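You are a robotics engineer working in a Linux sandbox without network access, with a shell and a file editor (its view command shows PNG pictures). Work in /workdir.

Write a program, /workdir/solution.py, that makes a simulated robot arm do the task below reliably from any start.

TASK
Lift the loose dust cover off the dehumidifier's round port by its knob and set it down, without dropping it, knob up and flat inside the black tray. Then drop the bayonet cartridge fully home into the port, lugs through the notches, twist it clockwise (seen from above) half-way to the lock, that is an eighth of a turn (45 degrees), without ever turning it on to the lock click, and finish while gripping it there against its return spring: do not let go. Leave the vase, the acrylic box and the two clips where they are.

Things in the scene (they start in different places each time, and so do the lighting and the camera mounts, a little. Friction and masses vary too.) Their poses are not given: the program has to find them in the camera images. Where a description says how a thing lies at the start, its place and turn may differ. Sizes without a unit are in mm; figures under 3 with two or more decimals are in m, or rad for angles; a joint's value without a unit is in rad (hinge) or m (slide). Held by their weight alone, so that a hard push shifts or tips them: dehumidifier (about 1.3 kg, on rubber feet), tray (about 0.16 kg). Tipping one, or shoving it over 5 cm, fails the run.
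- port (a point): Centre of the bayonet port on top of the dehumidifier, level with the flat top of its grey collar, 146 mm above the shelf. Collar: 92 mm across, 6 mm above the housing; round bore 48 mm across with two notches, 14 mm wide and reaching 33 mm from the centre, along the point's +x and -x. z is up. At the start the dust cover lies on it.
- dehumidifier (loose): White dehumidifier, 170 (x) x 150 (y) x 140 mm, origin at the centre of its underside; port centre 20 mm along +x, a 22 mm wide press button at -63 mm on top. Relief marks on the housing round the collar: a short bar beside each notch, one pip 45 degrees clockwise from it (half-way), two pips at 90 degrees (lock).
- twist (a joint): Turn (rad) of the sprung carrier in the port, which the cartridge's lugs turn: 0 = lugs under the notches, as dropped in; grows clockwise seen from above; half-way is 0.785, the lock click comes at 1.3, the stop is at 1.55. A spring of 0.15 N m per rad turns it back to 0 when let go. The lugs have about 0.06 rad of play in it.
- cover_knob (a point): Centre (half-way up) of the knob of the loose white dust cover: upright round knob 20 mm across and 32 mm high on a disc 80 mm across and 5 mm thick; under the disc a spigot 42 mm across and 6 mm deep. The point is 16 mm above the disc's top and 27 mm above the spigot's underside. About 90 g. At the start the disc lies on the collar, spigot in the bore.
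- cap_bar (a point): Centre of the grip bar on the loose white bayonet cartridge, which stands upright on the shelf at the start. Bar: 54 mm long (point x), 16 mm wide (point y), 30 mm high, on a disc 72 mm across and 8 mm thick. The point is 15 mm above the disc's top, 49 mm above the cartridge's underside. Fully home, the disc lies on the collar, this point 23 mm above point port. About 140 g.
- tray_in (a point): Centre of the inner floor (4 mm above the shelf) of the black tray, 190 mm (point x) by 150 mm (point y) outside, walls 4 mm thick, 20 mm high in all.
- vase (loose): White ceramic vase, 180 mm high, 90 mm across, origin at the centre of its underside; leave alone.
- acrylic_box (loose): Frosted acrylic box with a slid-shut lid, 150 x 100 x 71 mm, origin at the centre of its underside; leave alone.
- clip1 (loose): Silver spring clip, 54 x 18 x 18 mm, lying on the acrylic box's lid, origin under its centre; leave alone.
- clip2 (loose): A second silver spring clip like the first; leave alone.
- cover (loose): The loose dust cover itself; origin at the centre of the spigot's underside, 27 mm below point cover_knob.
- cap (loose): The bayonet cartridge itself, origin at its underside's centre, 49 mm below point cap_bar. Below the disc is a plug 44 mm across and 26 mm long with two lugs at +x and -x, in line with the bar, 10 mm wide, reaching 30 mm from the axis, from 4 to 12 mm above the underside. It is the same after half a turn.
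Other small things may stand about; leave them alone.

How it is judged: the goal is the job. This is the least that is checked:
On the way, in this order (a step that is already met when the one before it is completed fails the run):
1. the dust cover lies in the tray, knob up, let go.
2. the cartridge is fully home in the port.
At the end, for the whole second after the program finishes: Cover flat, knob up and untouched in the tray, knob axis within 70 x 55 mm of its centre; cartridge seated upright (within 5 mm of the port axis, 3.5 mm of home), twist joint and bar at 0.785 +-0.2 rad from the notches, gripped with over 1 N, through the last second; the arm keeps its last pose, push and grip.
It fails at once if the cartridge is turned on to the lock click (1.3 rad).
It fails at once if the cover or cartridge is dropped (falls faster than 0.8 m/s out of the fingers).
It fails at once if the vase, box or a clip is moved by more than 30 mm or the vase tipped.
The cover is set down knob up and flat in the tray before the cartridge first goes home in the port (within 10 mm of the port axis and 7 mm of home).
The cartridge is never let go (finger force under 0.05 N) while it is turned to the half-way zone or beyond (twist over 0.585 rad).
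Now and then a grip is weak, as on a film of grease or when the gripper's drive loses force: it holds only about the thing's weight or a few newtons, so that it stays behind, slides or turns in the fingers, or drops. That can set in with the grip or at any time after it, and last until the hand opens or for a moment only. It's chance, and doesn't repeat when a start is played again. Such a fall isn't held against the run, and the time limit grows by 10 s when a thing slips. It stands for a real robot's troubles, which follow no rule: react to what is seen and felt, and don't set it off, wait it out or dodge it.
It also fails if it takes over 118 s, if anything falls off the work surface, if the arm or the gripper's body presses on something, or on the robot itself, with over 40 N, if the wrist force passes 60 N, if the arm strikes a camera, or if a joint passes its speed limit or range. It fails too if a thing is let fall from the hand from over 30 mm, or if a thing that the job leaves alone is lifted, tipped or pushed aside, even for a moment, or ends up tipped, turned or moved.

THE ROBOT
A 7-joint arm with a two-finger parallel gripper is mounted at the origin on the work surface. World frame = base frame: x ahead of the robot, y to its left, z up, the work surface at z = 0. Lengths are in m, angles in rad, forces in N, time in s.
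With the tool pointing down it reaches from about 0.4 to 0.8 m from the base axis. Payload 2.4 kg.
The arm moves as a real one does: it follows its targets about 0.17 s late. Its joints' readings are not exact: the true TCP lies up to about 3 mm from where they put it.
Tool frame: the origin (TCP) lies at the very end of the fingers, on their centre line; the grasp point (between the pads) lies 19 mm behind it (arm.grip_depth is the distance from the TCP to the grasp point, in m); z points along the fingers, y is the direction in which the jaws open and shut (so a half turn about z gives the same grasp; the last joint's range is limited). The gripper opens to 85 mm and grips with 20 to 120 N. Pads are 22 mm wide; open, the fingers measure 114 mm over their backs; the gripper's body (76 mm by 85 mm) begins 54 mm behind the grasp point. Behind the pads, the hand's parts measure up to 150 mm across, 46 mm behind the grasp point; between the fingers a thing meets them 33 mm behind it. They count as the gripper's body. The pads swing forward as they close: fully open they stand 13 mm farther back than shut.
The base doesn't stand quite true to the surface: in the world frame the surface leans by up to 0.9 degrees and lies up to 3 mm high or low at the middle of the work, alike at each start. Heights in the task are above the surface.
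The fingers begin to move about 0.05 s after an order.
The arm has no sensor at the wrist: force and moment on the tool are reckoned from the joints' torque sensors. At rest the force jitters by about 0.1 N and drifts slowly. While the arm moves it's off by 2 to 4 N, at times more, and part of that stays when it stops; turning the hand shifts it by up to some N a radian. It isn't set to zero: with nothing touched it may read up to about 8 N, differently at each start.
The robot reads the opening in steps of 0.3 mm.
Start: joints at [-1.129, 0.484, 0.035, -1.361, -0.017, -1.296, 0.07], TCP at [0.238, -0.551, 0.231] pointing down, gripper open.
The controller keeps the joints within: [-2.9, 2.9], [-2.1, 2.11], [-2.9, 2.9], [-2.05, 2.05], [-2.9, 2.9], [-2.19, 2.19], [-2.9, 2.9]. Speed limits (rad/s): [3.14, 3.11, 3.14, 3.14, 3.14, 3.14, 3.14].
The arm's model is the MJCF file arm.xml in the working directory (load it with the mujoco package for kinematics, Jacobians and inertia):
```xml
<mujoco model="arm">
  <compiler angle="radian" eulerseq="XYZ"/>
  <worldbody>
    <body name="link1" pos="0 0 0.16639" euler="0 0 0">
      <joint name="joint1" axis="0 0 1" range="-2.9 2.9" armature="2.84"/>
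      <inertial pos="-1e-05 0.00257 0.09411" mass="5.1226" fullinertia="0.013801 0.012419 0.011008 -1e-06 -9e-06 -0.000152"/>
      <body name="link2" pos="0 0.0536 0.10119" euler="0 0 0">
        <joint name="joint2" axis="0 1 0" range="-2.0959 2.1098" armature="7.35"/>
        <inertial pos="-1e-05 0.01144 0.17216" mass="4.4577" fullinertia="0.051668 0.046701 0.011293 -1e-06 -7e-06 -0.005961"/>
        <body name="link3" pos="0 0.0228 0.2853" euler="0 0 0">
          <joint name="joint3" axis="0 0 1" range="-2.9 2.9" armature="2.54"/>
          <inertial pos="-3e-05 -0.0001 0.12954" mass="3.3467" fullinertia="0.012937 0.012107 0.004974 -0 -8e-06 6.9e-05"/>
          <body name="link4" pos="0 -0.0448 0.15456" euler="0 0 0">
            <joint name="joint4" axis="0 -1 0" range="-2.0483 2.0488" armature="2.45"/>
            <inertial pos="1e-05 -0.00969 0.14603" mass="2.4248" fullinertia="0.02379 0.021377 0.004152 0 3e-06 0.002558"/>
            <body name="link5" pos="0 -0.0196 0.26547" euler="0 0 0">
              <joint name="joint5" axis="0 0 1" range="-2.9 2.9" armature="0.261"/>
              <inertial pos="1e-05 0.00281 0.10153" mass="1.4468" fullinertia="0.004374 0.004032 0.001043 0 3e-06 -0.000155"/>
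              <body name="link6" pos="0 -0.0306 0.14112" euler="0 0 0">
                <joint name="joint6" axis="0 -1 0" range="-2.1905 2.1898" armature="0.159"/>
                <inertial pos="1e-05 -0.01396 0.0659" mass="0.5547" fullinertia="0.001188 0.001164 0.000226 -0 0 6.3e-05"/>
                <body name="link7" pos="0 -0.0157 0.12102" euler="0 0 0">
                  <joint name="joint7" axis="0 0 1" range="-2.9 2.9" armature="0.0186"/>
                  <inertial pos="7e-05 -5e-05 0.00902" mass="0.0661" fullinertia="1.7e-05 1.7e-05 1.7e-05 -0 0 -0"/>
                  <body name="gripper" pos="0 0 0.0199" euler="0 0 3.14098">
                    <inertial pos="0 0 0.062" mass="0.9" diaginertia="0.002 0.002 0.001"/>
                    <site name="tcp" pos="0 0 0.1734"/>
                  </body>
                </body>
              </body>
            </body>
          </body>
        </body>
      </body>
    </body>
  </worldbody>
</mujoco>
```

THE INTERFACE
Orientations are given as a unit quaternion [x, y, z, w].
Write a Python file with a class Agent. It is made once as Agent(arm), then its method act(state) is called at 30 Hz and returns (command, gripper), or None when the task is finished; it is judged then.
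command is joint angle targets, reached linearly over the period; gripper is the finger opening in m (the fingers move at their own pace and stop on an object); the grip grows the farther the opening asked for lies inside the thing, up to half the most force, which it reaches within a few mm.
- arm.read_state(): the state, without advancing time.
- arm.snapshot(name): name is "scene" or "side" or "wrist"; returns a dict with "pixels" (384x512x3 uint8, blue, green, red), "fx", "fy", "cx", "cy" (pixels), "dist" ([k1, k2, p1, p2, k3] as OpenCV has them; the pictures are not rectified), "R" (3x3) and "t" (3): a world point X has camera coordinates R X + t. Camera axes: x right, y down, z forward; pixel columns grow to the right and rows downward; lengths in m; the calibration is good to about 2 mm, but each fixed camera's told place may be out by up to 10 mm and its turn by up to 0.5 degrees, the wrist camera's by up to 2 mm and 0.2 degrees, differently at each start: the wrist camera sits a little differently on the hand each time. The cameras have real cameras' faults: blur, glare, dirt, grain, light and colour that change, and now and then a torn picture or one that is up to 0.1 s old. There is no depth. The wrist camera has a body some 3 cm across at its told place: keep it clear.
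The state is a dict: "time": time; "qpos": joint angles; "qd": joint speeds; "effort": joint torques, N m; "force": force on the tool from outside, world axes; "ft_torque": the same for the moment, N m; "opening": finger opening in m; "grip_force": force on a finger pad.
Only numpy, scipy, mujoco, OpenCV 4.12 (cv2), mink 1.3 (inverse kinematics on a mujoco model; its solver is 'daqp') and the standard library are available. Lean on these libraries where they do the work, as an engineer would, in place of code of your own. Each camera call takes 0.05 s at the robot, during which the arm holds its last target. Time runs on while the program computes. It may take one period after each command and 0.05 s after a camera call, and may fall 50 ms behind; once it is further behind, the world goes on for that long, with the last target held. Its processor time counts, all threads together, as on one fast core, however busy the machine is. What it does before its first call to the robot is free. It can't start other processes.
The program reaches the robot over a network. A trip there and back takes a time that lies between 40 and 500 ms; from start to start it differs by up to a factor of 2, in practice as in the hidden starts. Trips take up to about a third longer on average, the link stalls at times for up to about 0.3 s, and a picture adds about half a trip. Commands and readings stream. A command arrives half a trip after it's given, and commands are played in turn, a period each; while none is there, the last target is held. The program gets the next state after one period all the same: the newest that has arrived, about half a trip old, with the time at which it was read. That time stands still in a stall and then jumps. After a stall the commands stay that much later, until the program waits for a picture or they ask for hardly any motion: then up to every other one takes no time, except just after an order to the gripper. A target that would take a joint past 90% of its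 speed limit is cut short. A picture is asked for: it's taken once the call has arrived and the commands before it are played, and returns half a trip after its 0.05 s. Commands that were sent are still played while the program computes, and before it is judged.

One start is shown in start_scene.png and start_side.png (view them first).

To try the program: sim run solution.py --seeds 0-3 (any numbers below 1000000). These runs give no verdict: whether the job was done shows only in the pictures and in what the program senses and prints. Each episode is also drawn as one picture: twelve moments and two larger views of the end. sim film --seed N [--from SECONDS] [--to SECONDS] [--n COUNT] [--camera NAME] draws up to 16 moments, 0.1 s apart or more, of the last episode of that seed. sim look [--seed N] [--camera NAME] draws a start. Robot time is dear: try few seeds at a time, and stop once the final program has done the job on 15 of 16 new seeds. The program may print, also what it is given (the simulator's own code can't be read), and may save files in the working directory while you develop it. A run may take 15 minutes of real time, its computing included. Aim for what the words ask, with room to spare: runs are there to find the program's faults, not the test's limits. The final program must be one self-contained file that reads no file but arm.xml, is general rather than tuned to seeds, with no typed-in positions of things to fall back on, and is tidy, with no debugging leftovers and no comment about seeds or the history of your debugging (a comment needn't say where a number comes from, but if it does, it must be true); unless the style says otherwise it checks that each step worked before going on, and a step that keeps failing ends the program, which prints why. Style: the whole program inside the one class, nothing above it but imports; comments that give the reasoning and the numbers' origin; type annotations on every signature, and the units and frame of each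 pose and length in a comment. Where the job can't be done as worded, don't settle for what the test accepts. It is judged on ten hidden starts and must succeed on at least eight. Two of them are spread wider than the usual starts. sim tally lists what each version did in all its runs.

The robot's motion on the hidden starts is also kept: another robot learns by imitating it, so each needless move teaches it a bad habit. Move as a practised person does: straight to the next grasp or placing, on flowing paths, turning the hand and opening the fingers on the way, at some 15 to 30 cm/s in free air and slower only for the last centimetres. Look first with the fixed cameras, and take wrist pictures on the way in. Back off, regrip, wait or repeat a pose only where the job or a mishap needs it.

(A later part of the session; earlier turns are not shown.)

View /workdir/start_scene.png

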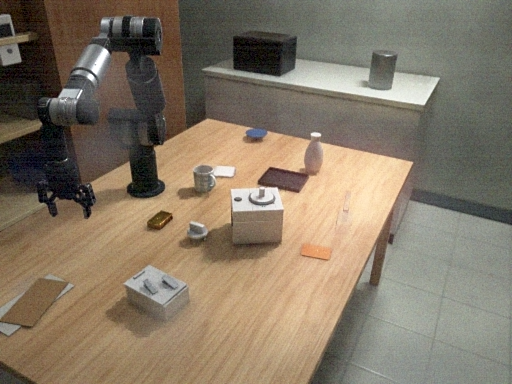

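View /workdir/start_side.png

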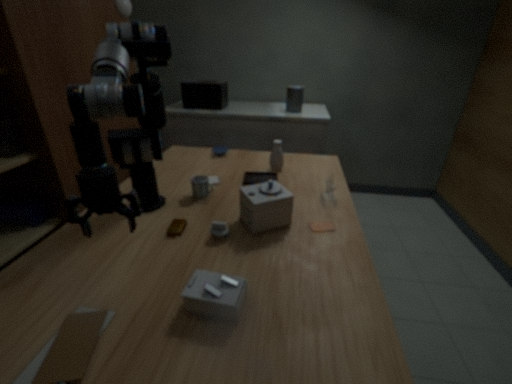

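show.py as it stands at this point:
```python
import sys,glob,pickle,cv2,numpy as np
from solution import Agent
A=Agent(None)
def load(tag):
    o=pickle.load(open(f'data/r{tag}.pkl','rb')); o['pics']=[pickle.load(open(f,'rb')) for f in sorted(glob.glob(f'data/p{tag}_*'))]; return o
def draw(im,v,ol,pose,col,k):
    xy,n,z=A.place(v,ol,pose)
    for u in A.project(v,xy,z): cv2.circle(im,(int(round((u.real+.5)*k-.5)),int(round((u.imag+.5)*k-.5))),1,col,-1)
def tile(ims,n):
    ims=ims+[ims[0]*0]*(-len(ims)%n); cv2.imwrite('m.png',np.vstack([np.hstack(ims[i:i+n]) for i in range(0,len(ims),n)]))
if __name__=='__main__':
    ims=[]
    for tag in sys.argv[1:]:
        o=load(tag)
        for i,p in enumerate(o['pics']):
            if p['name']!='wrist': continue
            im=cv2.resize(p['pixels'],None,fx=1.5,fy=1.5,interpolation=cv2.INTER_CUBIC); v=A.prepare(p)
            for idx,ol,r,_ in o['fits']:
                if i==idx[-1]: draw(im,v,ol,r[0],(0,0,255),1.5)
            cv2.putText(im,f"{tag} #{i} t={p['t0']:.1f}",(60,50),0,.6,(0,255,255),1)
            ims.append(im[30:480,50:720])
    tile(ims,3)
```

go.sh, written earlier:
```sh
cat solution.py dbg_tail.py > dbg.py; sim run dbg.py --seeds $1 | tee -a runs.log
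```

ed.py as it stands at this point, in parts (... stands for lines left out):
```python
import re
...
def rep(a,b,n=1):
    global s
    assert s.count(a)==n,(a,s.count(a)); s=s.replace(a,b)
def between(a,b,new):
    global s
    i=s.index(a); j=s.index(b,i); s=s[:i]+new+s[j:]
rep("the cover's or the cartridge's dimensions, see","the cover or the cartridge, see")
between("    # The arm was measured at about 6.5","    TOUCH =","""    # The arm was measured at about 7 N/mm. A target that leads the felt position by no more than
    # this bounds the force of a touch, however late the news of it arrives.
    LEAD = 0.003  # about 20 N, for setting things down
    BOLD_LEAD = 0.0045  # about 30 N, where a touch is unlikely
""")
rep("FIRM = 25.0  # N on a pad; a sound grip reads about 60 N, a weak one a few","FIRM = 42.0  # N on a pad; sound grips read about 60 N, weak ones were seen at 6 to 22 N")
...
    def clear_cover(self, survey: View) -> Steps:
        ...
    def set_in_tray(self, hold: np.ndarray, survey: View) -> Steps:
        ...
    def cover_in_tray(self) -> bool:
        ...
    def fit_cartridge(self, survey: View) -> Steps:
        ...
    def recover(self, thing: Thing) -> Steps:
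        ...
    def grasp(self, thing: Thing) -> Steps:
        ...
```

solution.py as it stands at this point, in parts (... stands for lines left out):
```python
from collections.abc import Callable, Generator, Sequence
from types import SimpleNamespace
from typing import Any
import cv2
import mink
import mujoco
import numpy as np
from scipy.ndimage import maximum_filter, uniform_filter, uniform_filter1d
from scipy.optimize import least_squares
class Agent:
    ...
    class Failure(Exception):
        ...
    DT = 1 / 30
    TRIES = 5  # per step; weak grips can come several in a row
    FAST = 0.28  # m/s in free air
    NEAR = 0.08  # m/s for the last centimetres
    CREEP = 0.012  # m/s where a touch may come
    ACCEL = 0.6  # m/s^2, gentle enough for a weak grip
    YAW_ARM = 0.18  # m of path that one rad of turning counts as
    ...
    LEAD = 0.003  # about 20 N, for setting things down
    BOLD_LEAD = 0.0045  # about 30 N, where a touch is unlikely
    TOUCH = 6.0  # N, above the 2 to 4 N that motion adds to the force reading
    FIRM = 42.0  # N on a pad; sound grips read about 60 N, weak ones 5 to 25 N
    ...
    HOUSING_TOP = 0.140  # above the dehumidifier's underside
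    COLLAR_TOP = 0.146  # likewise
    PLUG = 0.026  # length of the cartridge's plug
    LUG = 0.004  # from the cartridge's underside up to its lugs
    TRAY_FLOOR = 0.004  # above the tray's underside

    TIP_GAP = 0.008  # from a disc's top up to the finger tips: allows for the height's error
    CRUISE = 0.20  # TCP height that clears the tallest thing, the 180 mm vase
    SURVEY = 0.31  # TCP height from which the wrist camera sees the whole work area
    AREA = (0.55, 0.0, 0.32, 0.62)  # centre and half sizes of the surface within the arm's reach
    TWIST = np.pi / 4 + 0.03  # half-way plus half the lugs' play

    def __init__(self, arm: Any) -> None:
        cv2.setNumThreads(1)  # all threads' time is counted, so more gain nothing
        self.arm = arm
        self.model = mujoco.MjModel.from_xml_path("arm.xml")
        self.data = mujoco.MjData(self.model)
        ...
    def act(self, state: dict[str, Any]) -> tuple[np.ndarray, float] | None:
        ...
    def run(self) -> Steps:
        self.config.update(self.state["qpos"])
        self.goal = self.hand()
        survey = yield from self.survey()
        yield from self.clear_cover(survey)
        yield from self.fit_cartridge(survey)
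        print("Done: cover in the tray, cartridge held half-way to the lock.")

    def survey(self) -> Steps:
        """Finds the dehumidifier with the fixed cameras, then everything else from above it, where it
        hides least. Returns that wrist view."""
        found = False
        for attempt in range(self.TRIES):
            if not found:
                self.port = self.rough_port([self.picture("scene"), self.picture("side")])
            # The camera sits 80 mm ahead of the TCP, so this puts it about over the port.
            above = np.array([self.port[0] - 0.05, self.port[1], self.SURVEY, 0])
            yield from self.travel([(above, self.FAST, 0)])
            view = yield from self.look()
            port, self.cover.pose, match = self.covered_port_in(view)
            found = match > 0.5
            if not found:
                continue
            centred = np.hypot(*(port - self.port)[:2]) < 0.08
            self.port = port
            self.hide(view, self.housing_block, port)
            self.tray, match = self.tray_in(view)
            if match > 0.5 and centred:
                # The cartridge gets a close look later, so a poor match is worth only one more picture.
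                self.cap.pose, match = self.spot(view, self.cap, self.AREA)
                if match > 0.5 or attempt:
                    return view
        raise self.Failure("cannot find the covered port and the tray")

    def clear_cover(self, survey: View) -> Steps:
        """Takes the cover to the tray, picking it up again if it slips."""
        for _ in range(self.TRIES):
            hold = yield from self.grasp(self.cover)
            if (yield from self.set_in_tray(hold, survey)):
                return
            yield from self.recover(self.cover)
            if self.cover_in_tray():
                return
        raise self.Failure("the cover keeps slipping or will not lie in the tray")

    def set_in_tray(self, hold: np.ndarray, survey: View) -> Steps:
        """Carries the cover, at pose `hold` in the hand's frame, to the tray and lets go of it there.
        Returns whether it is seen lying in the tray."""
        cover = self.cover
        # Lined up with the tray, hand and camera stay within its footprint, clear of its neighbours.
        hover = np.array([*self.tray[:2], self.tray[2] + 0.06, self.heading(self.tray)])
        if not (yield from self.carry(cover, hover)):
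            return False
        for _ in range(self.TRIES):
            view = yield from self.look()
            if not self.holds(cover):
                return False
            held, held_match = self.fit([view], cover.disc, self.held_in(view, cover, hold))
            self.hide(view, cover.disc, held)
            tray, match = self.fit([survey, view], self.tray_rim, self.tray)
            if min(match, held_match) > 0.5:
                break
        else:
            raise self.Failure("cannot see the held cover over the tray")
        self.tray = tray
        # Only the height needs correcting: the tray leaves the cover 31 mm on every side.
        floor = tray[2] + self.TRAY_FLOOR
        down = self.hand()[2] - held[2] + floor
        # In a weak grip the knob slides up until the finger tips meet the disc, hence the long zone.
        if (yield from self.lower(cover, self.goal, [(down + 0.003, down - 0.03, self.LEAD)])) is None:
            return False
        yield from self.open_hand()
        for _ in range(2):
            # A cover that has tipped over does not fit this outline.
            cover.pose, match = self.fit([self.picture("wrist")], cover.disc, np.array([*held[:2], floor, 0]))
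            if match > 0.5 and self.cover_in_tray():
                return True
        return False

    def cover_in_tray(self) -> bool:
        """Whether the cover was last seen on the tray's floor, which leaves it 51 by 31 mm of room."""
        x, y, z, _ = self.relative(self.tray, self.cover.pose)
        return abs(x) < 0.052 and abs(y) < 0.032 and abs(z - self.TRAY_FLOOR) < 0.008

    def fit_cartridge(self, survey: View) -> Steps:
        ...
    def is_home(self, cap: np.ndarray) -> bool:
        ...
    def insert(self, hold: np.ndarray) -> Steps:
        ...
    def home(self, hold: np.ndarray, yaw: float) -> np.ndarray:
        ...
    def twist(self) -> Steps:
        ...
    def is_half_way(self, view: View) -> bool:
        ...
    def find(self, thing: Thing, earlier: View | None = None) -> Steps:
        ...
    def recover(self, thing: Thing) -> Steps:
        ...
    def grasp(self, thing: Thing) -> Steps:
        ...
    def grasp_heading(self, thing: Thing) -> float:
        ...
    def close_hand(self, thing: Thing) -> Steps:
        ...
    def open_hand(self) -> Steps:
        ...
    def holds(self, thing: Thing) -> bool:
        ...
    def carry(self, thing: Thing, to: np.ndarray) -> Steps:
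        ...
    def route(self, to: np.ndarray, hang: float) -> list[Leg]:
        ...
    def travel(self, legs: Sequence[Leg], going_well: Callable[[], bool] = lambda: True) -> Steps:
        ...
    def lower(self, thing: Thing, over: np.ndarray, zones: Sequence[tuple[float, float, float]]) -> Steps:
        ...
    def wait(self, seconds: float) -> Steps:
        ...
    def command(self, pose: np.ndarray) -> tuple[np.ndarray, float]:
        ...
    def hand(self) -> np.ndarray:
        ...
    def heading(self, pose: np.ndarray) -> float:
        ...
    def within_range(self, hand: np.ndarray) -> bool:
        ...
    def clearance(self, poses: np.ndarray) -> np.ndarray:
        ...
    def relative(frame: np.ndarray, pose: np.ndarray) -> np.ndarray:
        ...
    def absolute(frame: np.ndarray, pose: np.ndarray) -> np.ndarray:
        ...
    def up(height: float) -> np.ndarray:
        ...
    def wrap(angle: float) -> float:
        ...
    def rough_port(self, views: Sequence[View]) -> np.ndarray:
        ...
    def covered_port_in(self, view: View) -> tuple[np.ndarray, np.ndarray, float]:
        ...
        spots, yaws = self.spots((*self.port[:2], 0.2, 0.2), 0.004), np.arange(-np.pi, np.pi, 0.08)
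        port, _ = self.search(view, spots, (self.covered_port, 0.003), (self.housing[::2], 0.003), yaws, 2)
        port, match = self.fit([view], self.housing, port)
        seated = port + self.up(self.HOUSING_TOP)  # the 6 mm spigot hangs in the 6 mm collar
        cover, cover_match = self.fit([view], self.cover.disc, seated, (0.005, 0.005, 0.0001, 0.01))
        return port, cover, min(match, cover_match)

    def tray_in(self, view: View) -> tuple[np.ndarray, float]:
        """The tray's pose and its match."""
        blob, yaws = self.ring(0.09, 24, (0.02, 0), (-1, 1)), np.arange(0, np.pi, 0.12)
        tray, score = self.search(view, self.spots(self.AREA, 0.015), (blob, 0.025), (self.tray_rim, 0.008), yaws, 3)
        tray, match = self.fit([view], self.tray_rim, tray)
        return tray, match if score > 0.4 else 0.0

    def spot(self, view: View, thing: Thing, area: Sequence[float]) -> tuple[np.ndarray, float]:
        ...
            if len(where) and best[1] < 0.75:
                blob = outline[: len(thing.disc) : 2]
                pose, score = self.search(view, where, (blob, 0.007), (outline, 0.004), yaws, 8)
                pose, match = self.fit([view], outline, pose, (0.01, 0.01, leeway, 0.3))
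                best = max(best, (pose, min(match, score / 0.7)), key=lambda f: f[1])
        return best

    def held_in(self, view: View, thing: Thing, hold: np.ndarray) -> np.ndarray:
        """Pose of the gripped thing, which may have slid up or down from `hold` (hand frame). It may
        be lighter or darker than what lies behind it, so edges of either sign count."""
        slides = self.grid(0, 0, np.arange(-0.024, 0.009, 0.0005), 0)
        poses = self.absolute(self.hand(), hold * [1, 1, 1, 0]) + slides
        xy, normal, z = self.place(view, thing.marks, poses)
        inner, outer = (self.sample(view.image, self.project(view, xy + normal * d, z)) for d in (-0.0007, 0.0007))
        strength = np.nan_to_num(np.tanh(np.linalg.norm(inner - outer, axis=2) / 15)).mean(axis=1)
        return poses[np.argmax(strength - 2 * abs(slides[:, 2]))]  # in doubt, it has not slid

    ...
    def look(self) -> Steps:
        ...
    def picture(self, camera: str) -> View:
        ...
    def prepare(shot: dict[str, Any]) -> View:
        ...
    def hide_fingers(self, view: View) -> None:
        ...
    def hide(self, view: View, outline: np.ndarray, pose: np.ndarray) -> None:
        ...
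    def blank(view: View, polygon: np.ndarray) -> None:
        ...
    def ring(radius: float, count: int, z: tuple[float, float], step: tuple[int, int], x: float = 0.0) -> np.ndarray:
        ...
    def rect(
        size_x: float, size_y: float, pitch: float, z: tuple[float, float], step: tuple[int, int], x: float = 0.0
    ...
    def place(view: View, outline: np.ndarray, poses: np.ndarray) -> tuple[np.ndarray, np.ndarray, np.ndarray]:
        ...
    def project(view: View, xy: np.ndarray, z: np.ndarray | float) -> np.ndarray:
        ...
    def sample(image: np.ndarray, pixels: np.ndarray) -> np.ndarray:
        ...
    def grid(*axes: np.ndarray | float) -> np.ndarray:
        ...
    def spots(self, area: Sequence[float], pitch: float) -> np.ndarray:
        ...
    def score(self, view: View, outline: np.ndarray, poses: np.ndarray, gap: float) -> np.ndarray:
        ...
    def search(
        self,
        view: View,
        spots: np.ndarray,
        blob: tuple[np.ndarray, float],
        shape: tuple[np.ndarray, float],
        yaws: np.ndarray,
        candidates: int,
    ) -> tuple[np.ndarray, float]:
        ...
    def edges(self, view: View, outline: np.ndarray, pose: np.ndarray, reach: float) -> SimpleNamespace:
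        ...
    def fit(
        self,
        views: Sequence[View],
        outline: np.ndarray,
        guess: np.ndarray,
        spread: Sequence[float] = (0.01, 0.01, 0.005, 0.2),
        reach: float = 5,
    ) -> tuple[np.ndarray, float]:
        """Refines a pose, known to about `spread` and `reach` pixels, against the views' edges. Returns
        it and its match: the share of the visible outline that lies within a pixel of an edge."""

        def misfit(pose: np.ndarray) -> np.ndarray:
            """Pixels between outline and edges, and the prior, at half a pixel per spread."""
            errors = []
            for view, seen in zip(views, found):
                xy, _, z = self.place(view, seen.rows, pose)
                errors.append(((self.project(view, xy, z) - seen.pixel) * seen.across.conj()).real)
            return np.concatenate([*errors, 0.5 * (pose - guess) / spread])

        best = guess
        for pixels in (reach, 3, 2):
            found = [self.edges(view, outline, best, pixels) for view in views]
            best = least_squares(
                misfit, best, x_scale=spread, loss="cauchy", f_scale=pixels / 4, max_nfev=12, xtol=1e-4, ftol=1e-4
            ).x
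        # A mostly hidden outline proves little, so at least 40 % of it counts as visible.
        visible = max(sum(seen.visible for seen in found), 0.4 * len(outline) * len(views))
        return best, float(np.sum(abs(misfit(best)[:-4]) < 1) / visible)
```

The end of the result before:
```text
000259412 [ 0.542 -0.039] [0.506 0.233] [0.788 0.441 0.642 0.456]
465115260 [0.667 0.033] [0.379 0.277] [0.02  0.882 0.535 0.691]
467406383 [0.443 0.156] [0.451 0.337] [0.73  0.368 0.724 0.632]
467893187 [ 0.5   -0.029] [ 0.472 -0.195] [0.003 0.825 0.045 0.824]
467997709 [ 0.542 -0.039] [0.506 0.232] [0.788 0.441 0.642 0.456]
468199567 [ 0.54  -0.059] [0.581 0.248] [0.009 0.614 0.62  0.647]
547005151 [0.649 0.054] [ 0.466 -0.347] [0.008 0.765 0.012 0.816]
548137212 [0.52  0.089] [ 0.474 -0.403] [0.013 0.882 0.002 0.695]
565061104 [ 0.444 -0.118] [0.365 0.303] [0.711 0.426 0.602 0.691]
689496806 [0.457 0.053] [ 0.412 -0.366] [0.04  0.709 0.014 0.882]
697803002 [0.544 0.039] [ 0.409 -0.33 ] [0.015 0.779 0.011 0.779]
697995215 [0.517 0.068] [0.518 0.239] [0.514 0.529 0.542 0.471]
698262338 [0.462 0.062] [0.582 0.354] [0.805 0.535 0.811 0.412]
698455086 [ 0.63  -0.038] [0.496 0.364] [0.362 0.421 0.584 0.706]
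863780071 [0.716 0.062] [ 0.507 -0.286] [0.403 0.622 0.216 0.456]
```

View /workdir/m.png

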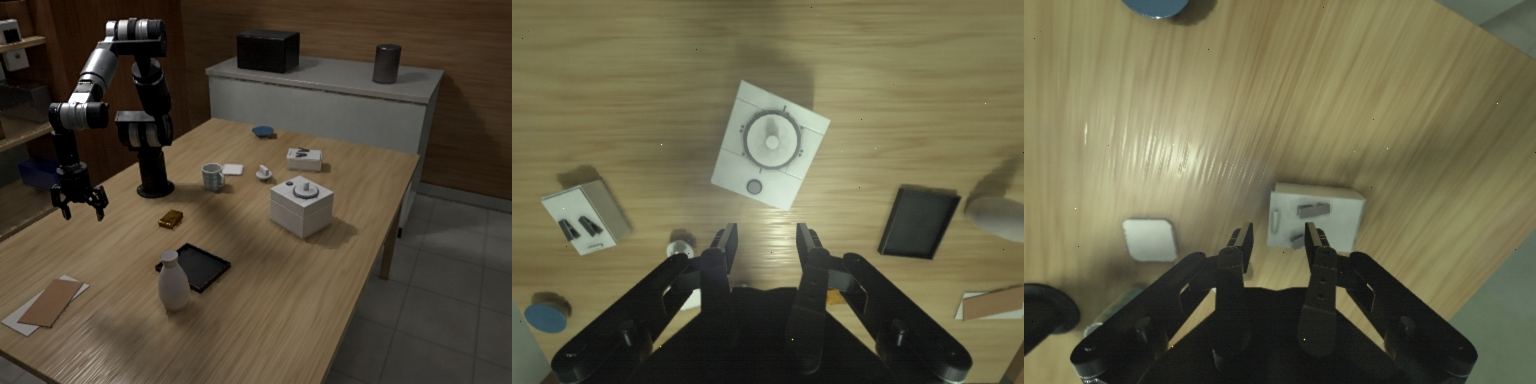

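```bash
cd /workdir; cat > ed7.py <<'E'
exec(open('ed.py').read().split('rep("the cover')[0])
between("        found = False\n","            yield from self.travel([(above",'''        found = False
        for _ in range(self.TRIES):
            if not found:
                scene = self.picture("scene")
                self.port = self.rough_port([scene, self.picture("side")])
            # The camera sits 80 mm ahead of the TCP, so this puts it about over the port. The fingers
            # hide what lies over 30 degrees behind it, so a far port is viewed from further back and up.
            far = max(self.port[0] - self.AREA[0], 0)
            above = np.array([self.port[0] - 0.05 - 0.75 * far, self.port[1], self.SURVEY + 0.35 * far, 0])
''')
between("                # The cartridge gets a close look","        raise self.Failure(\"cannot find the covered",'''                # A guess will do for the cartridge, which gets a close look later. If it is hidden
                # here, the scene camera may see it, though its matches are less telling.
                self.cap.pose, match = self.spot(view, self.cap, self.AREA)
                if match < 0.6:
                    pose, scene_match = self.spot(scene, self.cap, self.AREA)
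                    if scene_match > match + 0.2:
                        self.cap.pose = pose
                return view
''')
rep("""        # In a weak grip the knob slides up until the finger tips meet the disc, hence the long zone.
        if (yield from self.lower(cover, self.goal, [(down + 0.003, down - 0.03, self.LEAD)])) is None:
""","""        # The black tray's height is seen less well than the housing's, so the higher one sets where
        # to slow down. In a weak grip the knob slides until the finger tips meet the disc: a long zone.
        zone = (down + max(self.port[2] - tray[2], 0) + 0.003, down - 0.03, self.LEAD)
        if (yield from self.lower(cover, self.goal, [zone])) is None:
""")
rep("""        spread: Sequence[float] = (0.01, 0.01, 0.005, 0.2),
        reach: float = 5,
""","""        spread: Sequence[float] = (0.01, 0.01, 0.005, 0.2),
""")
rep("known to about `spread` and `reach` pixels,","known to about `spread` and 5 pixels,")
rep("for pixels in (reach, 3, 2):","for pixels in (5, 3, 2):")
open('solution.py','w').write(s)
E
python ed7.py; sh go.sh 200; sh go.sh 13; sh go.sh 103; sh go.sh 118
```

```text
seed 200: ran (27.89 s, 0.2 s of it while the program computed)
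  peaks (forces smoothed over 0.04 s; joint_speed as a share of its limit): {'wrist_N': 23.14, 'joint_speed': 0.27}
  printed:
    TAG 703059974
       gap 0.0
    The grip is weak; gripping again.
    8.0 grasp n40 #[4] [667.84  33.88 136.22  -0.  ] 1.00 [ -0.6   0.  -19.6]
       slide 0.0 grip 59
    12.5 TOUCH 2.3
    16.9 find n68 #[2, 7] [379.03 277.07  -2.69   2.56] 0.94 
       gap 0.257
    19.2 grasp n40 #[8] [379.96 276.92  -4.09  -0.58] 1.00 [  0.6  -0.2 -44.2]
       slide -1.5 grip 65
    22.0 insert n92 #[9] [667.42  32.69  -3.72  -0.38] 0.90 [   0.8   -2.4 -216.6]
    24.7 TOUCH 3.0
       slide 0.5 grip 65
    26.5 is_half_way n40 #[10] [667.08  32.93 115.92  -1.19] 1.00 [ -0.2  -0.2 -47.8]
    26.5 is_half_way n92 #[10] [667.7   32.4   -3.03  -0.38] 0.93 [   0.5    0.2 -166.7]
    Done: cover in the tray, cartridge held half-way to the lock.
seed 200 drawn, picture: /workdir/pics/film_38_200.png
1 run
seed 13: ran (33.73 s, 0.14 s of it while the program computed)
  peaks (forces smoothed over 0.04 s; joint_speed as a share of its limit): {'wrist_N': 16.2, 'joint_speed': 0.25}
  printed:
    TAG 799878647
       gap 0.0
    7.4 grasp n40 #[3] [716.5   60.88 137.87  -0.  ] 1.00 [ -1.2  -1.6 -20.2]
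    The cover is not where it should be; looking for it.
    10.0 spot n48 #[4] [716.99 -23.17  -0.16  -0.12] 0.29 
       gap 0.0
    12.1 grasp n40 #[5] [714.7   59.24 137.49   0.04] 1.00 [ -0.6  -1.5 -19.2]
       slide -0.5 grip 59
    17.2 TOUCH -0.9
    21.8 find n68 #[2, 8] [ 507.41 -285.6    -2.53    0.26] 0.88 
       gap 0.318
    24.2 grasp n40 #[9] [ 507.39 -287.46   -1.86    0.26] 1.00 [ -0.7  -1.4 -41.9]
       slide -0.5 grip 61
    27.3 insert n92 #[10] [716.01  62.05  -3.12  -0.29] 0.94 [  -2.1   -1.6 -215.2]
    30.4 TOUCH 0.3
       slide 1.0 grip 61
    32.3 is_half_way n40 #[11] [714.52  63.09 116.16  -1.1 ] 1.00 [ -1.3  -2.  -43. ]
    32.3 is_half_way n92 #[11] [715.09  63.41  -1.77  -0.29] 0.78 [  -1.3   -1.4 -161. ]
    Done: cover in the tray, cartridge held half-way to the lock.
seed 13 drawn, picture: /workdir/pics/film_39_13.png
1 run
seed 103: ran (28.12 s, 0.19 s of it while the program computed)
  peaks (forces smoothed over 0.04 s; joint_speed as a share of its limit): {'wrist_N': 18.95, 'joint_speed': 0.26}
  printed:
    TAG 949191924
    4.6 tray_in n46 #[2] [520.96 393.31  -0.94   0.12] 0.76 
       gap 0.0
    7.0 grasp n40 #[3] [551.79 101.55 137.31  -0.  ] 1.00 [ -0.3  -1.6 -19.8]
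       slide 0.0 grip 59
    9.7 set_in_tray n46 #[2, 4] [522.58 394.38  -1.99   0.12] 0.78 
    11.5 TOUCH -0.6
    16.2 find n68 #[2, 6] [ 399.25 -339.28   -3.76    0.35] 0.86 
       gap 0.342
    18.4 grasp n40 #[7] [ 401.01 -340.88   -3.21    0.35] 0.75 [  1.   -1.5 -42.2]
       slide 3.5 grip 60
    21.7 insert n92 #[8] [551.23 102.52  -3.23   0.44] 0.78 [   0.7   -1.4 -214.8]
    24.9 TOUCH -0.8
       slide 4.0 grip 61
    26.7 is_half_way n40 #[9] [548.91 103.7  116.74  -0.38] 0.96 [ -0.3  -1.4 -41.5]
    26.7 is_half_way n92 #[9] [550.16 103.54  -2.25   0.43] 0.77 [   0.9   -1.1 -160.5]
    Done: cover in the tray, cartridge held half-way to the lock.
seed 103 drawn, picture: /workdir/pics/film_40_103.png
1 run
seed 118: ran (44.33 s, 0.42 s of it while the program computed)
  peaks (forces smoothed over 0.04 s; joint_speed as a share of its limit): {'wrist_N': 22.46, 'joint_speed': 0.44}
  printed:
    TAG 017084857
    4.5 tray_in n46 #[2] [398.48 368.83  21.2    0.15] 0.80 
       gap 0.0
    7.1 grasp n40 #[3] [676.56  55.9  136.41  -0.  ] 1.00 [ -0.6   0.1 -19.3]
       slide 0.0 grip 59
    10.3 set_in_tray n46 #[2, 4] [398.37 368.31  21.93   0.15] 0.56 
    16.0 TOUCH -23.7
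    The cover is not where it should be; looking for it.
    21.3 spot n48 #[9] [617.33 572.33  -0.18   0.  ] 0.35 
    21.3 spot n48 #[9] [582.14  64.72 139.24  -0.  ] 0.40 
    25.0 spot n48 #[10] [ 764.58 -180.5     0.13   -0.05] 0.31 
    25.9 spot n48 #[11] [ 763.33 -178.58   -0.02    0.16] 0.27 
    27.4 spot n48 #[12] [ 536.99 -513.31   -0.08   -0.  ] 0.42 
    27.4 spot n48 #[12] [702.48  12.71 117.93   0.  ] 0.38 
    30.9 spot n48 #[13] [745.2  393.39  -0.13   0.27] 0.23 
    31.5 spot n48 #[14] [636.9  279.58   0.35  -0.  ] 0.30 
    33.2 spot n48 #[15] [541.06 -59.65  31.97  -0.  ] 0.33 
    33.2 spot n48 #[15] [631.96 127.9  130.96  -0.04] 0.27 
    36.8 spot n48 #[16] [ 764.04 -174.1    -0.18    0.23] 0.25 
    37.4 spot n48 #[17] [ 627.08 -152.81    0.06   -0.23] 0.29 
    38.9 spot n48 #[18] [ 538.76 -511.98   -0.04    0.29] 0.42 
    38.9 spot n48 #[18] [702.75  11.18 119.64   0.01] 0.46 
    41.0 spot n48 #[19] [650.99 -26.98   0.87   0.03] 0.27 
    41.0 spot n48 #[19] [755.44  83.27 137.25   0.01] 0.19 
    41.6 spot n48 #[20] [652.16 -30.17  -0.01  -0.35] 0.31 
    41.6 spot n48 #[20] [755.25  87.08 138.49  -0.02] 0.25 
    42.9 spot n48 #[21] [ 471.2  -413.66   -0.2    -0.18] 0.67 
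    42.9 spot n48 #[21] [703.82   3.86 141.64   0.1 ] 0.31 
    Giving up: cannot find the cover standing upright.
seed 118 drawn, picture: /workdir/pics/film_41_118.png
1 run
```

```bash
cd /workdir; cat > s2.py <<'E'
from show import *
o=load(sys.argv[1]); ims=[]
for i in map(int,sys.argv[2].split(',')):
    p=o['pics'][i]; im=cv2.resize(p['pixels'],None,fx=1.9,fy=1.9,interpolation=cv2.INTER_CUBIC); v=A.prepare(p)
    for idx,ol,r,_ in o['fits']:
        if i==idx[-1]: draw(im,v,ol,r[0],(0,0,255),1.9)
    ims.append(im)
tile(ims,2)
E
python s2.py 017084857 2,4,5,7
```

View /workdir/m.png

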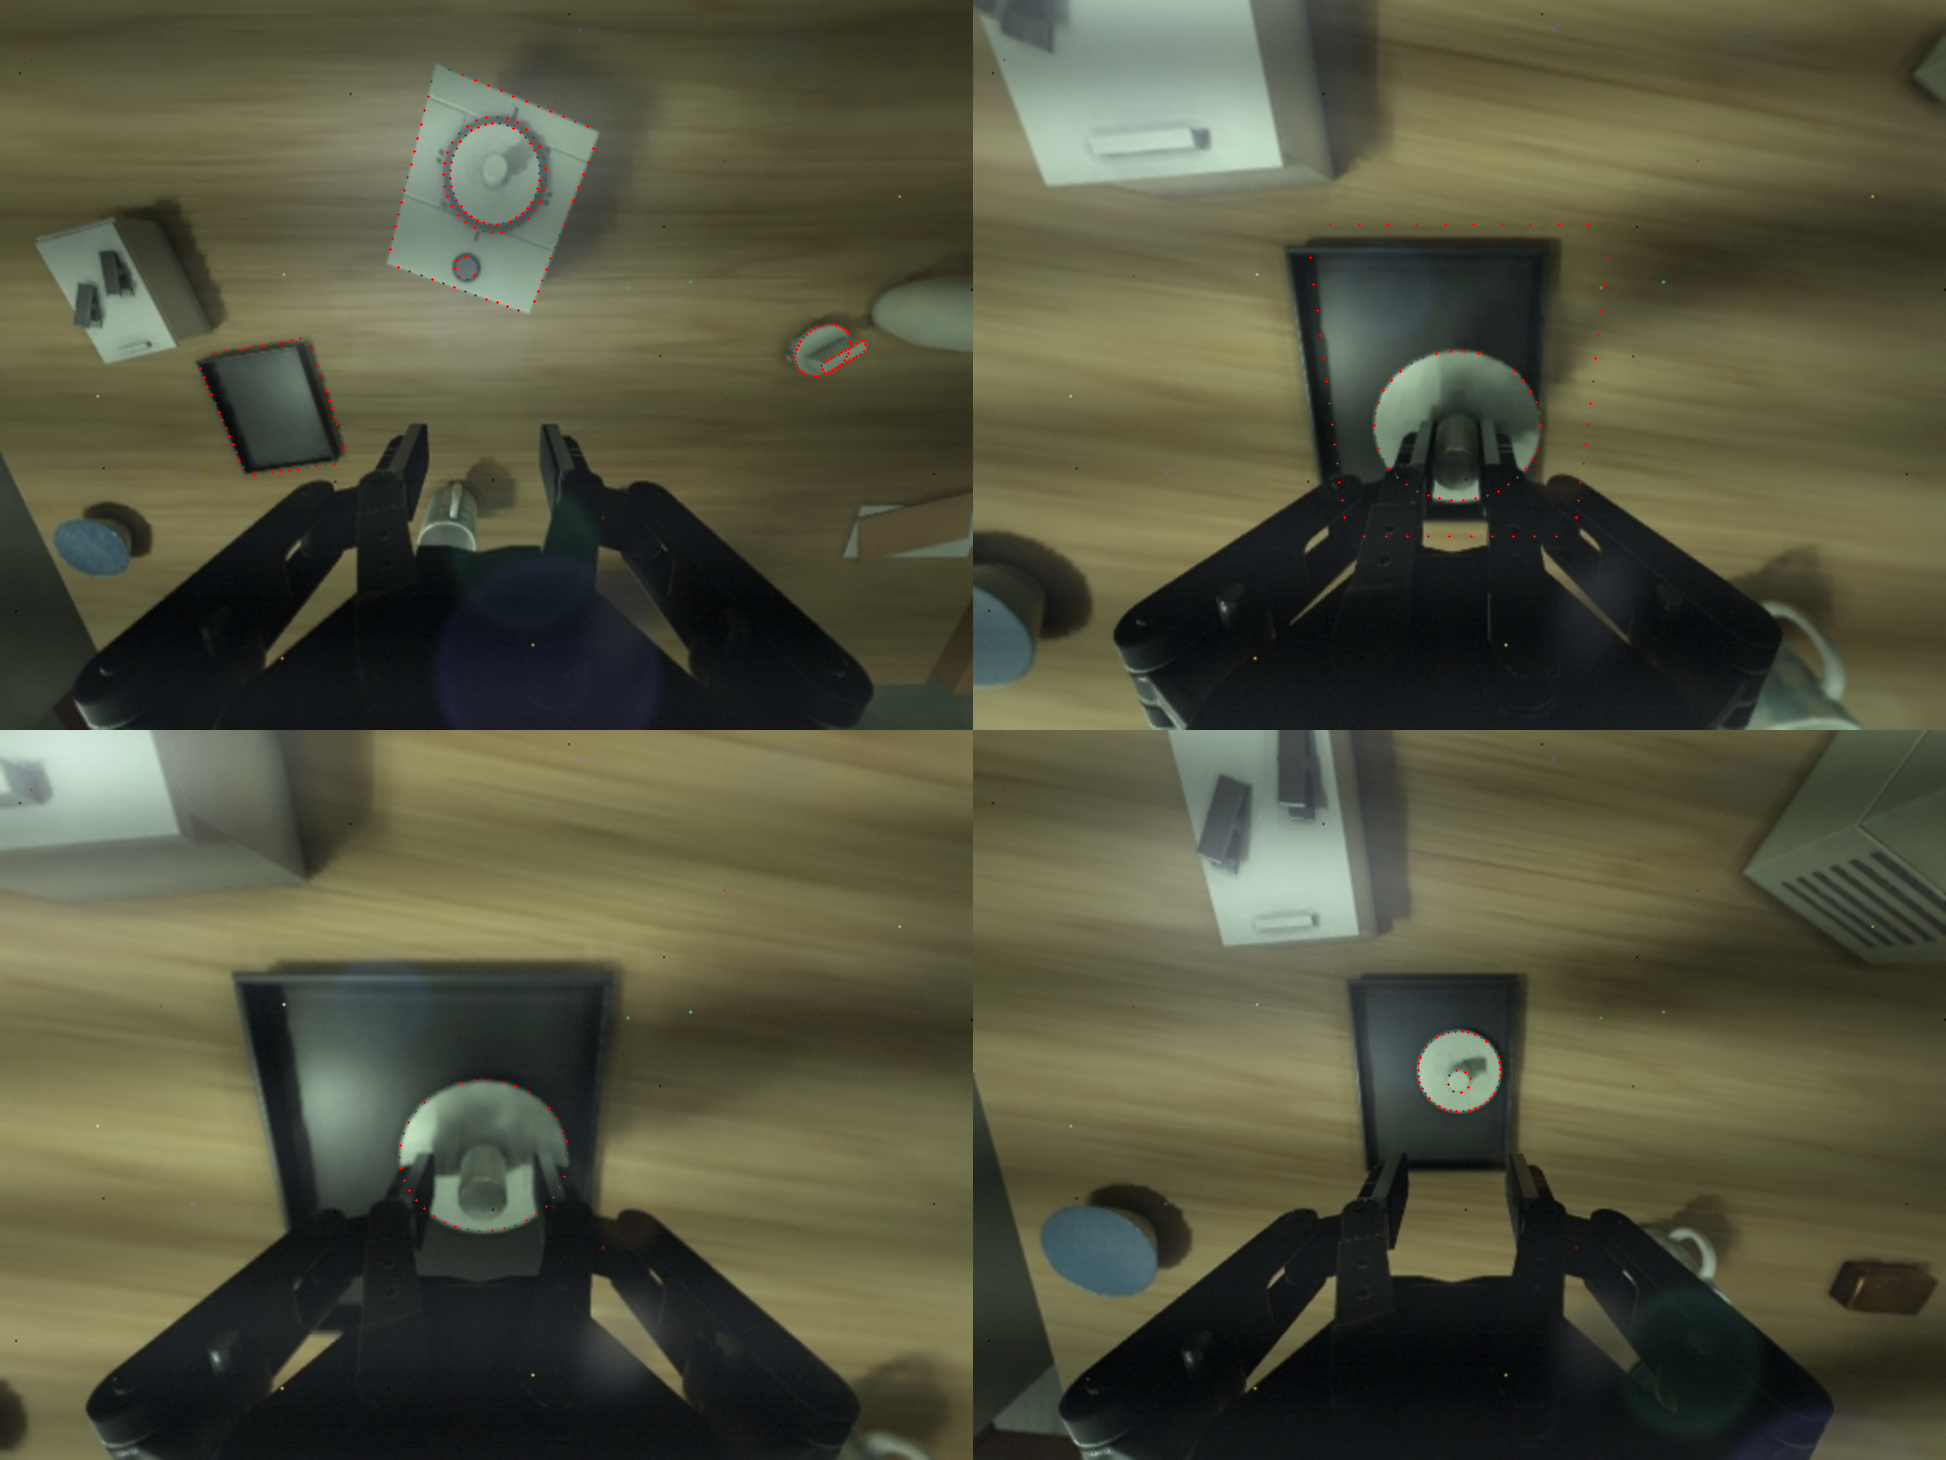

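```bash
cd /workdir; cat > vs.py <<'E'
from show import *
np.set_printoptions(precision=3,suppress=True,linewidth=200)
ims=[]
for f in sorted(glob.glob('data/r*')):
    tag=f[6:-4]
    try: o=load(tag)
    except Exception: continue
    F=[x for x in o['fits'] if len(x[1])==68 and x[2][1]>.7]
    if not F or 'port' not in o['pics'][-1]: continue
    cap=F[0][2][0]; v=A.prepare(o['pics'][2])
    X,Y=np.meshgrid(np.linspace(.25,-.25,250),np.linspace(.25,-.25,250),indexing='ij')
    im=np.nan_to_num(A.sample(v.image,A.project(v,cap[0]+X+1j*(cap[1]+Y),0.0))*1.4).clip(0,255).astype(np.uint8)
    for r in (50,75): cv2.circle(im,(125,125),r,(0,0,255),1)
    cv2.putText(im,tag,(2,12),0,.4,(0,255,255)); ims.append(im)
tile(ims,7)
E
python vs.py
```

View /workdir/m.png

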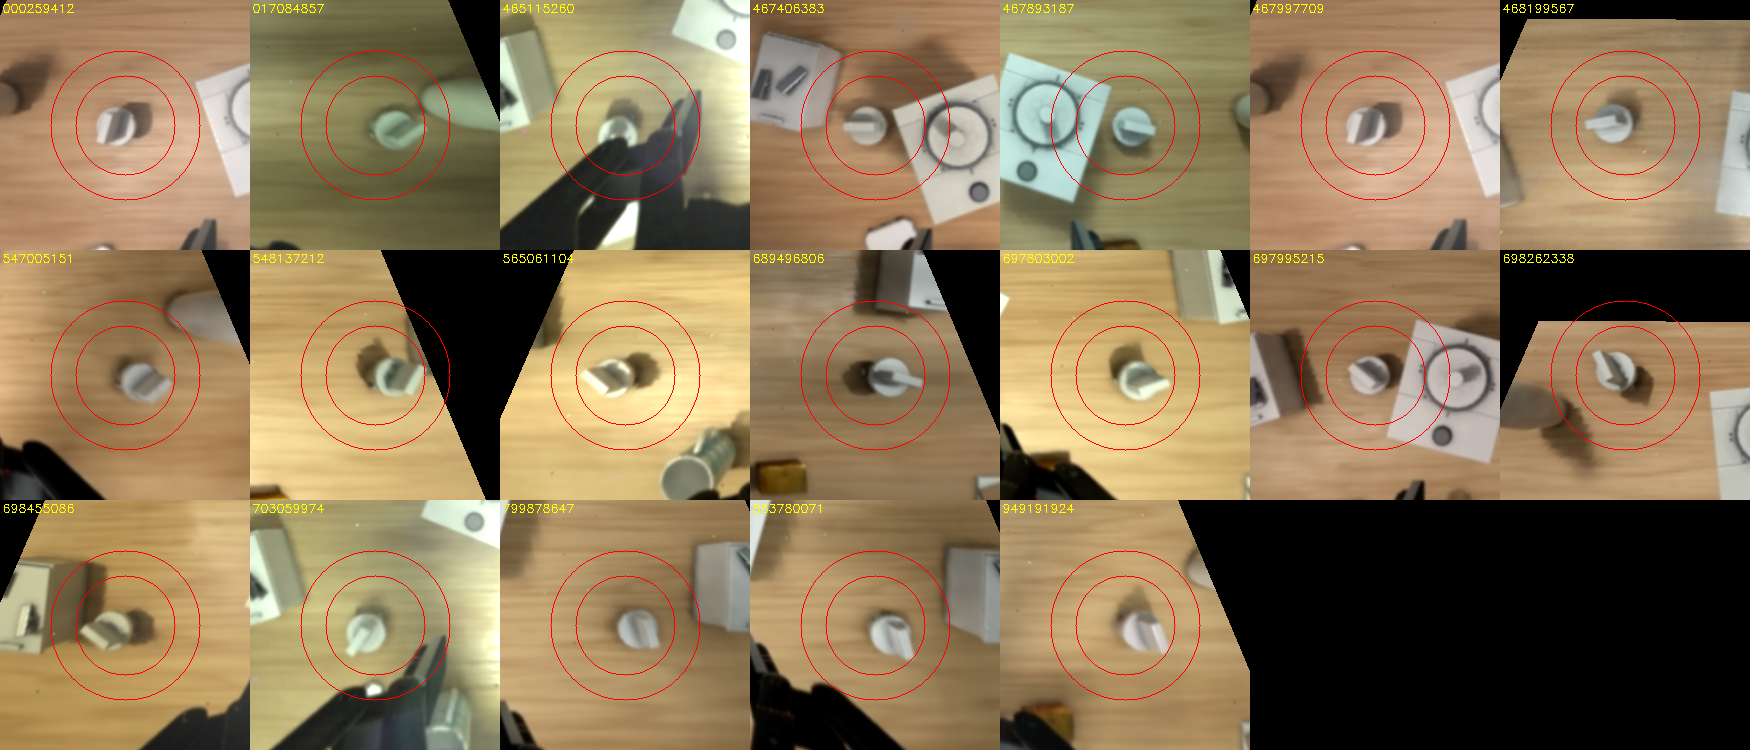

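```bash
cd /workdir; cat > ed8.py <<'E'
exec(open('ed.py').read().split('rep("the cover')[0])
rep("yield from self.clear_cover(survey)","yield from self.clear_cover()")
rep("def clear_cover(self, survey: View)","def clear_cover(self)")
rep("self.set_in_tray(hold, survey)","self.set_in_tray(hold)")
rep("def set_in_tray(self, hold: np.ndarray, survey: View)","def set_in_tray(self, hold: np.ndarray)")
between("            held, held_match = self.fit([view], cover.disc","        if (yield from self.lower(cover",'''            held, match = self.fit([view], cover.disc, self.held_in(view, cover, hold))
            if match > 0.5:
                break
        else:
            raise self.Failure("cannot see the held cover over the tray")
        self.hide(view, cover.disc, held)
        tray, match = self.tray_in(view, (*self.tray[:2], 0.03, 0.03), 0.002)
        if match > 0.6:  # else the survey's pose will do: the tray leaves the cover 31 mm on every side
            self.tray = tray
        floor = np.array([*self.tray[:2], self.tray[2] + self.TRAY_FLOOR, held[3]])
        down = self.goal + (floor - held)
        # The black tray's height is seen less well than the housing's, so the higher one sets where
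        # to slow down. In a weak grip the knob slides until the finger tips meet the disc: a long zone.
        zone = (down[2] + max(self.port[2] - self.tray[2], 0) + 0.003, down[2] - 0.03, self.LEAD)
''')
rep("self.lower(cover, self.goal, [zone])","self.lower(cover, down, [zone])")
rep("cover.disc, np.array([*held[:2], floor, 0]))","cover.disc, floor)")
rep("abs(z - self.TRAY_FLOOR) < 0.008","abs(z - self.TRAY_FLOOR) < 0.01")
rep("self.tray, match = self.tray_in(view)","self.tray, match = self.tray_in(view, self.AREA, self.LEVEL)")
rep("""    TWIST = np.pi""","""    # From afar a shadow's worth of size means cm of height, so things on the surface are held level
    # with the dehumidifier by a spread this small. The surface's lean then shifts them by a few mm.
    LEVEL = 0.0003
    TWIST = np.pi""")
between("    def tray_in(","    def held_in(",'''    def tray_in(self, view: View, area: Sequence[float], leeway: float) -> tuple[np.ndarray, float]:
        """Pose and match of the tray in the area, at the dehumidifier's level give or take `leeway`."""
        spots = self.spots(area, 0.015) + self.up(self.port[2])
        blob, yaws = self.ring(0.09, 24, (0.02, 0), (-1, 1)), np.arange(0, np.pi, 0.12)
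        tray, score = self.search(view, spots, (blob, 0.025), (self.tray_rim, 0.008), yaws, 3)
        # A second, finer search brings it within the fit's reach in a close view too.
        around = np.arange(-3, 4) * 0.003
        poses = tray + self.grid(around, around, 0, np.arange(-3, 4) * 0.03)
        tray = poses[self.score(view, self.tray_rim, poses, 0.003).argmax()]
        tray, match = self.fit([view], self.tray_rim, tray, (0.01, 0.01, leeway, 0.2))
        return tray, match if score > 0.3 else 0.0

    def spot(self, view: View, thing: Thing, area: Sequence[float]) -> tuple[np.ndarray, float]:
        """Pose and match of the thing standing in the area: on the surface, in the tray or on the
        dehumidifier."""
        other = self.cap if thing is self.cover else self.cover
        spots = self.spots(area, 0.006) + self.up(self.port[2])
        spots = spots[np.hypot(*(spots - other.pose)[:, :2].T) > 0.06]  # the two discs look alike
        gap, from_tray = self.clearance(spots), np.hypot(*(spots - self.tray)[:, :2].T)
        off_wood = thing.outline * [1, 1, 1, 1, 1, 1, 1, 0]  # no greyer than what it stands on
        # The cartridge may stand on the housing or 20 mm lower in the port.
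        top = self.HOUSING_TOP - (0 if thing.round else 0.01)
        places = (
            (spots[gap > 0.02], thing.outline, self.LEVEL),
            (spots[from_tray < 0.1] + self.up(self.TRAY_FLOOR), off_wood, 0.003),
            (spots[gap == 0] + self.up(top), off_wood, 0.02),
        )
        yaws = np.zeros(1) if thing.round else np.arange(0, np.pi, 0.15)
        best = np.array([*area[:2], 0, 0]), 0.0
        for where, outline, leeway in places:
            if len(where) and best[1] < 0.75:
                blob = outline[: len(thing.disc) : 2]
                pose, score = self.search(view, where, (blob, 0.007), (outline, 0.004), yaws, 8)
                pose, match = self.fit([view], outline, pose, (0.01, 0.01, leeway, 0.3))
                best = max(best, (pose, min(match, score / 0.7)), key=lambda f: f[1])
        return best

''')
between("        def misfit(","        # A mostly hidden",'''        def misses(pose: np.ndarray) -> np.ndarray:
            """Pixels between the outline at that pose and the edges found."""
            errors = []
            for view, seen in zip(views, found):
                xy, _, z = self.place(view, seen.rows, pose)
                errors.append(((self.project(view, xy, z) - seen.pixel) * seen.across.conj()).real)
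            return np.concatenate(errors)

        def residuals(pose: np.ndarray, soft: float) -> np.ndarray:
            """Misses beyond `soft` pixels are outliers and saturate; the prior, a pixel per spread, does not."""
            return np.r_[soft * np.arctan(misses(pose) / soft), (pose - guess) / spread]

        best = guess
        for reach in (5, 3, 2):
            found = [self.edges(view, outline, best, reach) for view in views]
            best = least_squares(residuals, best, x_scale=spread, args=(reach / 3,), max_nfev=12, ftol=1e-4).x
''')
rep("abs(misfit(best)[:-4]) < 1","abs(misses(best)) < 1")
open('solution.py','w').write(s)
E
cp solution.py sol_v1.py; python ed8.py; cat > off5.py <<'E'
from show import *
np.set_printoptions(precision=1,suppress=True,linewidth=220)
k=np.array([1e3,1e3,1e3,57.3])
def V(p):
    A.state=p['st']; v=A.prepare(p); A.hide_fingers(v); return v
for f in sorted(glob.glob('data/r*')):
    tag=f[6:-4]
    try: o=load(tag)
    except Exception: continue
    P=o['pics']
    if len(P)<8 or 'port' not in P[-1]: continue
    A.port=A.rough_port([A.prepare(P[0]),A.prepare(P[1])]); v=V(P[2]); A.cap.pose=np.zeros(4)
    A.port,A.cover.pose,m=A.covered_port_in(v); A.hide(v,A.housing_block,A.port); A.tray,mt=A.tray_in(v,A.AREA,A.LEVEL); cap,mc=A.spot(v,A.cap,A.AREA)
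    s=f'{tag} port z{A.port[2]*1e3:.1f} {m:.2f} tray {mt:.2f} cap {mc:.2f}'
    T=[x for x in o['fits'] if len(x[1])==46 and len(x[0])==2]
    if T:
        i=T[-1][0][1]; v2=V(P[i]); held,mh=A.fit([v2],A.cover.disc,A.held_in(v2,A.cover,A.up(-.019))); A.hide(v2,A.cover.disc,held)
        t,m2=A.tray_in(v2,(*A.tray[:2],.03,.03),.002); s+=f' close {((t-A.tray)*k)} z{t[2]*1e3:.1f} {m2:.2f} held {mh:.2f}'
    F=[x for x in o['fits'] if len(x[1])==68 and len(x[0])==2]
    if F:
        v3=V(P[F[0][0][1]]); c,m3=A.spot(v3,A.cap,(*cap[:2],.1,.1)); c2,m4=A.fit([v,v3],A.cap.outline,c); s+=f' | cap {(c-cap)*k} {m3:.2f} two {(c2-F[0][2][0])*k} {m4:.2f}'
    d=[]
    for idx,ol,(pose,q),a in o['fits']:
        if len(idx)==1 and idx[0]>2 and (len(ol)==40 and ol[0,4]>.02 and len(a)==2):
            p,q2=A.fit([V(P[idx[0]])],ol,*a); d.append(f'{(p-pose)[:3]*1e3}{q2:.2f}')
    print(s,*d)
    if tag=='017084857':
        A.cap.pose=cap; print('   cover in tray',A.spot(V(P[7]),A.cover,(*A.tray[:2],.1,.1)),A.tray*k)
E
python off5.py
```

```text
000259412 port z-1.7 0.82 tray 1.00 cap 0.88 close [-1.8 -2.  -0.3  0.2] z-2.0 0.90 held 1.00 | cap [-0.8 -0.  -0.  -0.8] 1.00 two [-0.  -0.   0.   0.1] 0.93 [0.6 0.  1.7]0.83
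017084857 port z-4.0 0.84 tray 0.78 cap 0.76 close [ 0.  -1.1 -0.5 -0.3] z-4.5 0.89 held 1.00
   cover in tray (array([ 0.4,  0.4,  0. , -0. ]), 0.9583333333333334) [390.1 391.4  -4.    8.9]
465115260 port z-3.3 0.86 tray 0.78 cap 0.47 close [-10.8  -0.3   2.5  -0. ] z-0.9 1.00 held 1.00 | cap [  0.    0.   -0.8 -92. ] 0.00 two [  81.1 -722.     3.7 -143.2] 0.29 [ 0.  -0.   0.3]1.00
467406383 port z-1.5 0.83 tray 0.96 cap 0.97 close [ -2.8  -7.4   0.  177.4] z-1.5 0.76 held 1.00 | cap [ 0.7  0.8 -0.  -1.4] 0.94 two [-0.   0.   0.  -0.1] 0.96 [ 0.  -0.1  0.2]0.75
467893187 port z-1.2 0.85 tray 0.76 cap 0.97 close [ 2.9  0.1 -0.3  0.5] z-1.4 0.93 held 1.00 | cap [-0.3 -1.3 -0.   0.4] 0.96 two [0.  0.1 0.3 0. ] 0.96 [ 0.  -0.  -0.1]1.00
467997709 port z-1.7 0.84 tray 1.00 cap 0.88 close [-1.8 -1.8 -0.   0.1] z-1.7 0.90 held 1.00 | cap [-0.7 -0.2 -0.  -1.3] 0.96 two [-0.   0.   0.   0.2] 0.92 [ 0.7 -0.   1.8]0.83
468199567 port z-1.5 0.83 tray 1.00 cap 0.90 close [-1.5 -1.5  2.1 -0.2] z0.7 0.93 held 1.00 | cap [ 2.4  0.5 -0.   0.1] 0.96 two [0.1 0.  0.1 0.1] 0.79 [-0.   0.   0.2]0.88
547005151 port z-3.8 0.85 tray 0.72 cap 0.72 close [-11.6   1.4   1.5  -0.6] z-2.2 0.79 held 1.00 | cap [-0.5 -1.9 -0.   1.1] 0.91 two [ 0.  0.  0. -0.] 0.87 [-0.   0.1 -0.1]0.88
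548137212 port z-2.5 0.86 tray 1.00 cap 0.74 close [   1.     2.3   -2.1 -180.2] z-4.6 0.83 held 1.00 | cap [-1.   1.  -0.   0.4] 0.97 two [-0.   0.   0.  -0.1] 0.84 [0.2 0.2 3.1]0.62
565061104 port z-2.5 0.86 tray 0.93 cap 0.82 close [ 1.9 -2.9 -0.4 -0.7] z-2.9 0.93 held 1.00 | cap [ 1.1 -0.7  0.  -1.1] 0.94 two [-0.   0.  -0.  -0.1] 0.90 [0.1 0.1 0.6]1.00
689496806 port z-0.1 0.88 tray 0.74 cap 0.85 close [  0.8   1.3  -1.7 179.6] z-1.8 1.00 held 1.00 | cap [-0.9 -1.8 -0.  -2. ] 0.93 two [-0.   0.   0.   0.1] 0.89 [ 0.   0.1 -0. ]0.83 [0.1 0.1 0.3]0.83 [ 0.1 -0.1  0.5]1.00
697803002 port z-3.3 0.84 tray 1.00 cap 0.71 close [ 1.2 -0.   0.2  0.3] z-3.1 0.87 held 1.00 | cap [-2.1 -1.6 -0.  -1.1] 0.99 two [ 0.1 -0.1  0.4  0.1] 0.84 [-0.   0.1  0.1]0.76 [-0.1  0.  -0.4]0.58 [ 0. -0.  0.]1.00
697995215 port z-2.5 0.84 tray 1.00 cap 0.90 close [-0.1 -3.  -1.3 -0.1] z-3.8 0.93 held 1.00 | cap [ 0.1  2.  -0.  -2.4] 0.94 two [0.1 0.1 0.8 0.1] 0.91 [0.  0.  0.1]1.00 [ 0.2 -0.   0.9]0.52 [ 0.1 -0.1  0.6]0.96
698262338 port z-0.9 0.85 tray 1.00 cap 0.84 close [ 0.2 -2.6  0.8 -0.2] z-0.0 1.00 held 1.00 | cap [ 1.2 -0.4 -0.   0.7] 0.84 two [ 0.2 -0.   0.2 -0. ] 0.83 [0.6 0.3 2.4]0.96 [-0. -0.  0.]0.79 [ 0.  -0.1  0.3]1.00
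698455086 port z-2.6 0.84 tray 0.98 cap 0.82 close [-1.1 -1.4 -0.1 -0.6] z-2.7 0.90 held 1.00 | cap [ 1.1  0.2 -0.   1.2] 0.91 two [ 0.2  0.   0.2 -0.2] 0.85 [0.2 0.3 1.4]1.00 [ -3.    1.2 -13.6]0.57 [ 0.  -0.1  0.3]1.00
703059974 port z-3.2 0.88 tray 0.98 cap 0.97 close [-2.6 -1.6  2.4 -0.2] z-0.8 1.00 held 1.00 | cap [ 1.   0.3  0.  -0.2] 0.91 two [ 0. -0.  0.  0.] 0.93 [ 0.1 -0.1  0.8]1.00
799878647 port z-1.9 0.86 tray 0.98 cap 0.84 close [ 0.2  0.7 -1.3 -0.9] z-3.2 0.87 held 1.00 | cap [-1.3 -1.  -0.  -0.4] 0.94 two [0.  0.  0.1 0.1] 0.88 [ 0.1  0.  -0. ]1.00
863780071 port z-1.8 0.87 tray 1.00 cap 0.82 close [-0.8  0.4 -1.9 -0.7] z-3.8 0.90 held 0.79 | cap [-1.6 -1.5 -0.   0.1] 0.93 two [-0.   0.   0.   0.1] 0.88 [-0.1 -0.  -0.5]1.00 [0. 0. 0.]0.96
949191924 port z-2.3 0.84 tray 1.00 cap 0.81 close [-4.4 -0.5  0.5  0. ] z-1.8 0.92 held 1.00 | cap [-0.6 -1.6 -0.  -1. ] 0.94 two [-0. -0.  0.  0.] 0.86 [0.1 0.1 0.1]0.71
```

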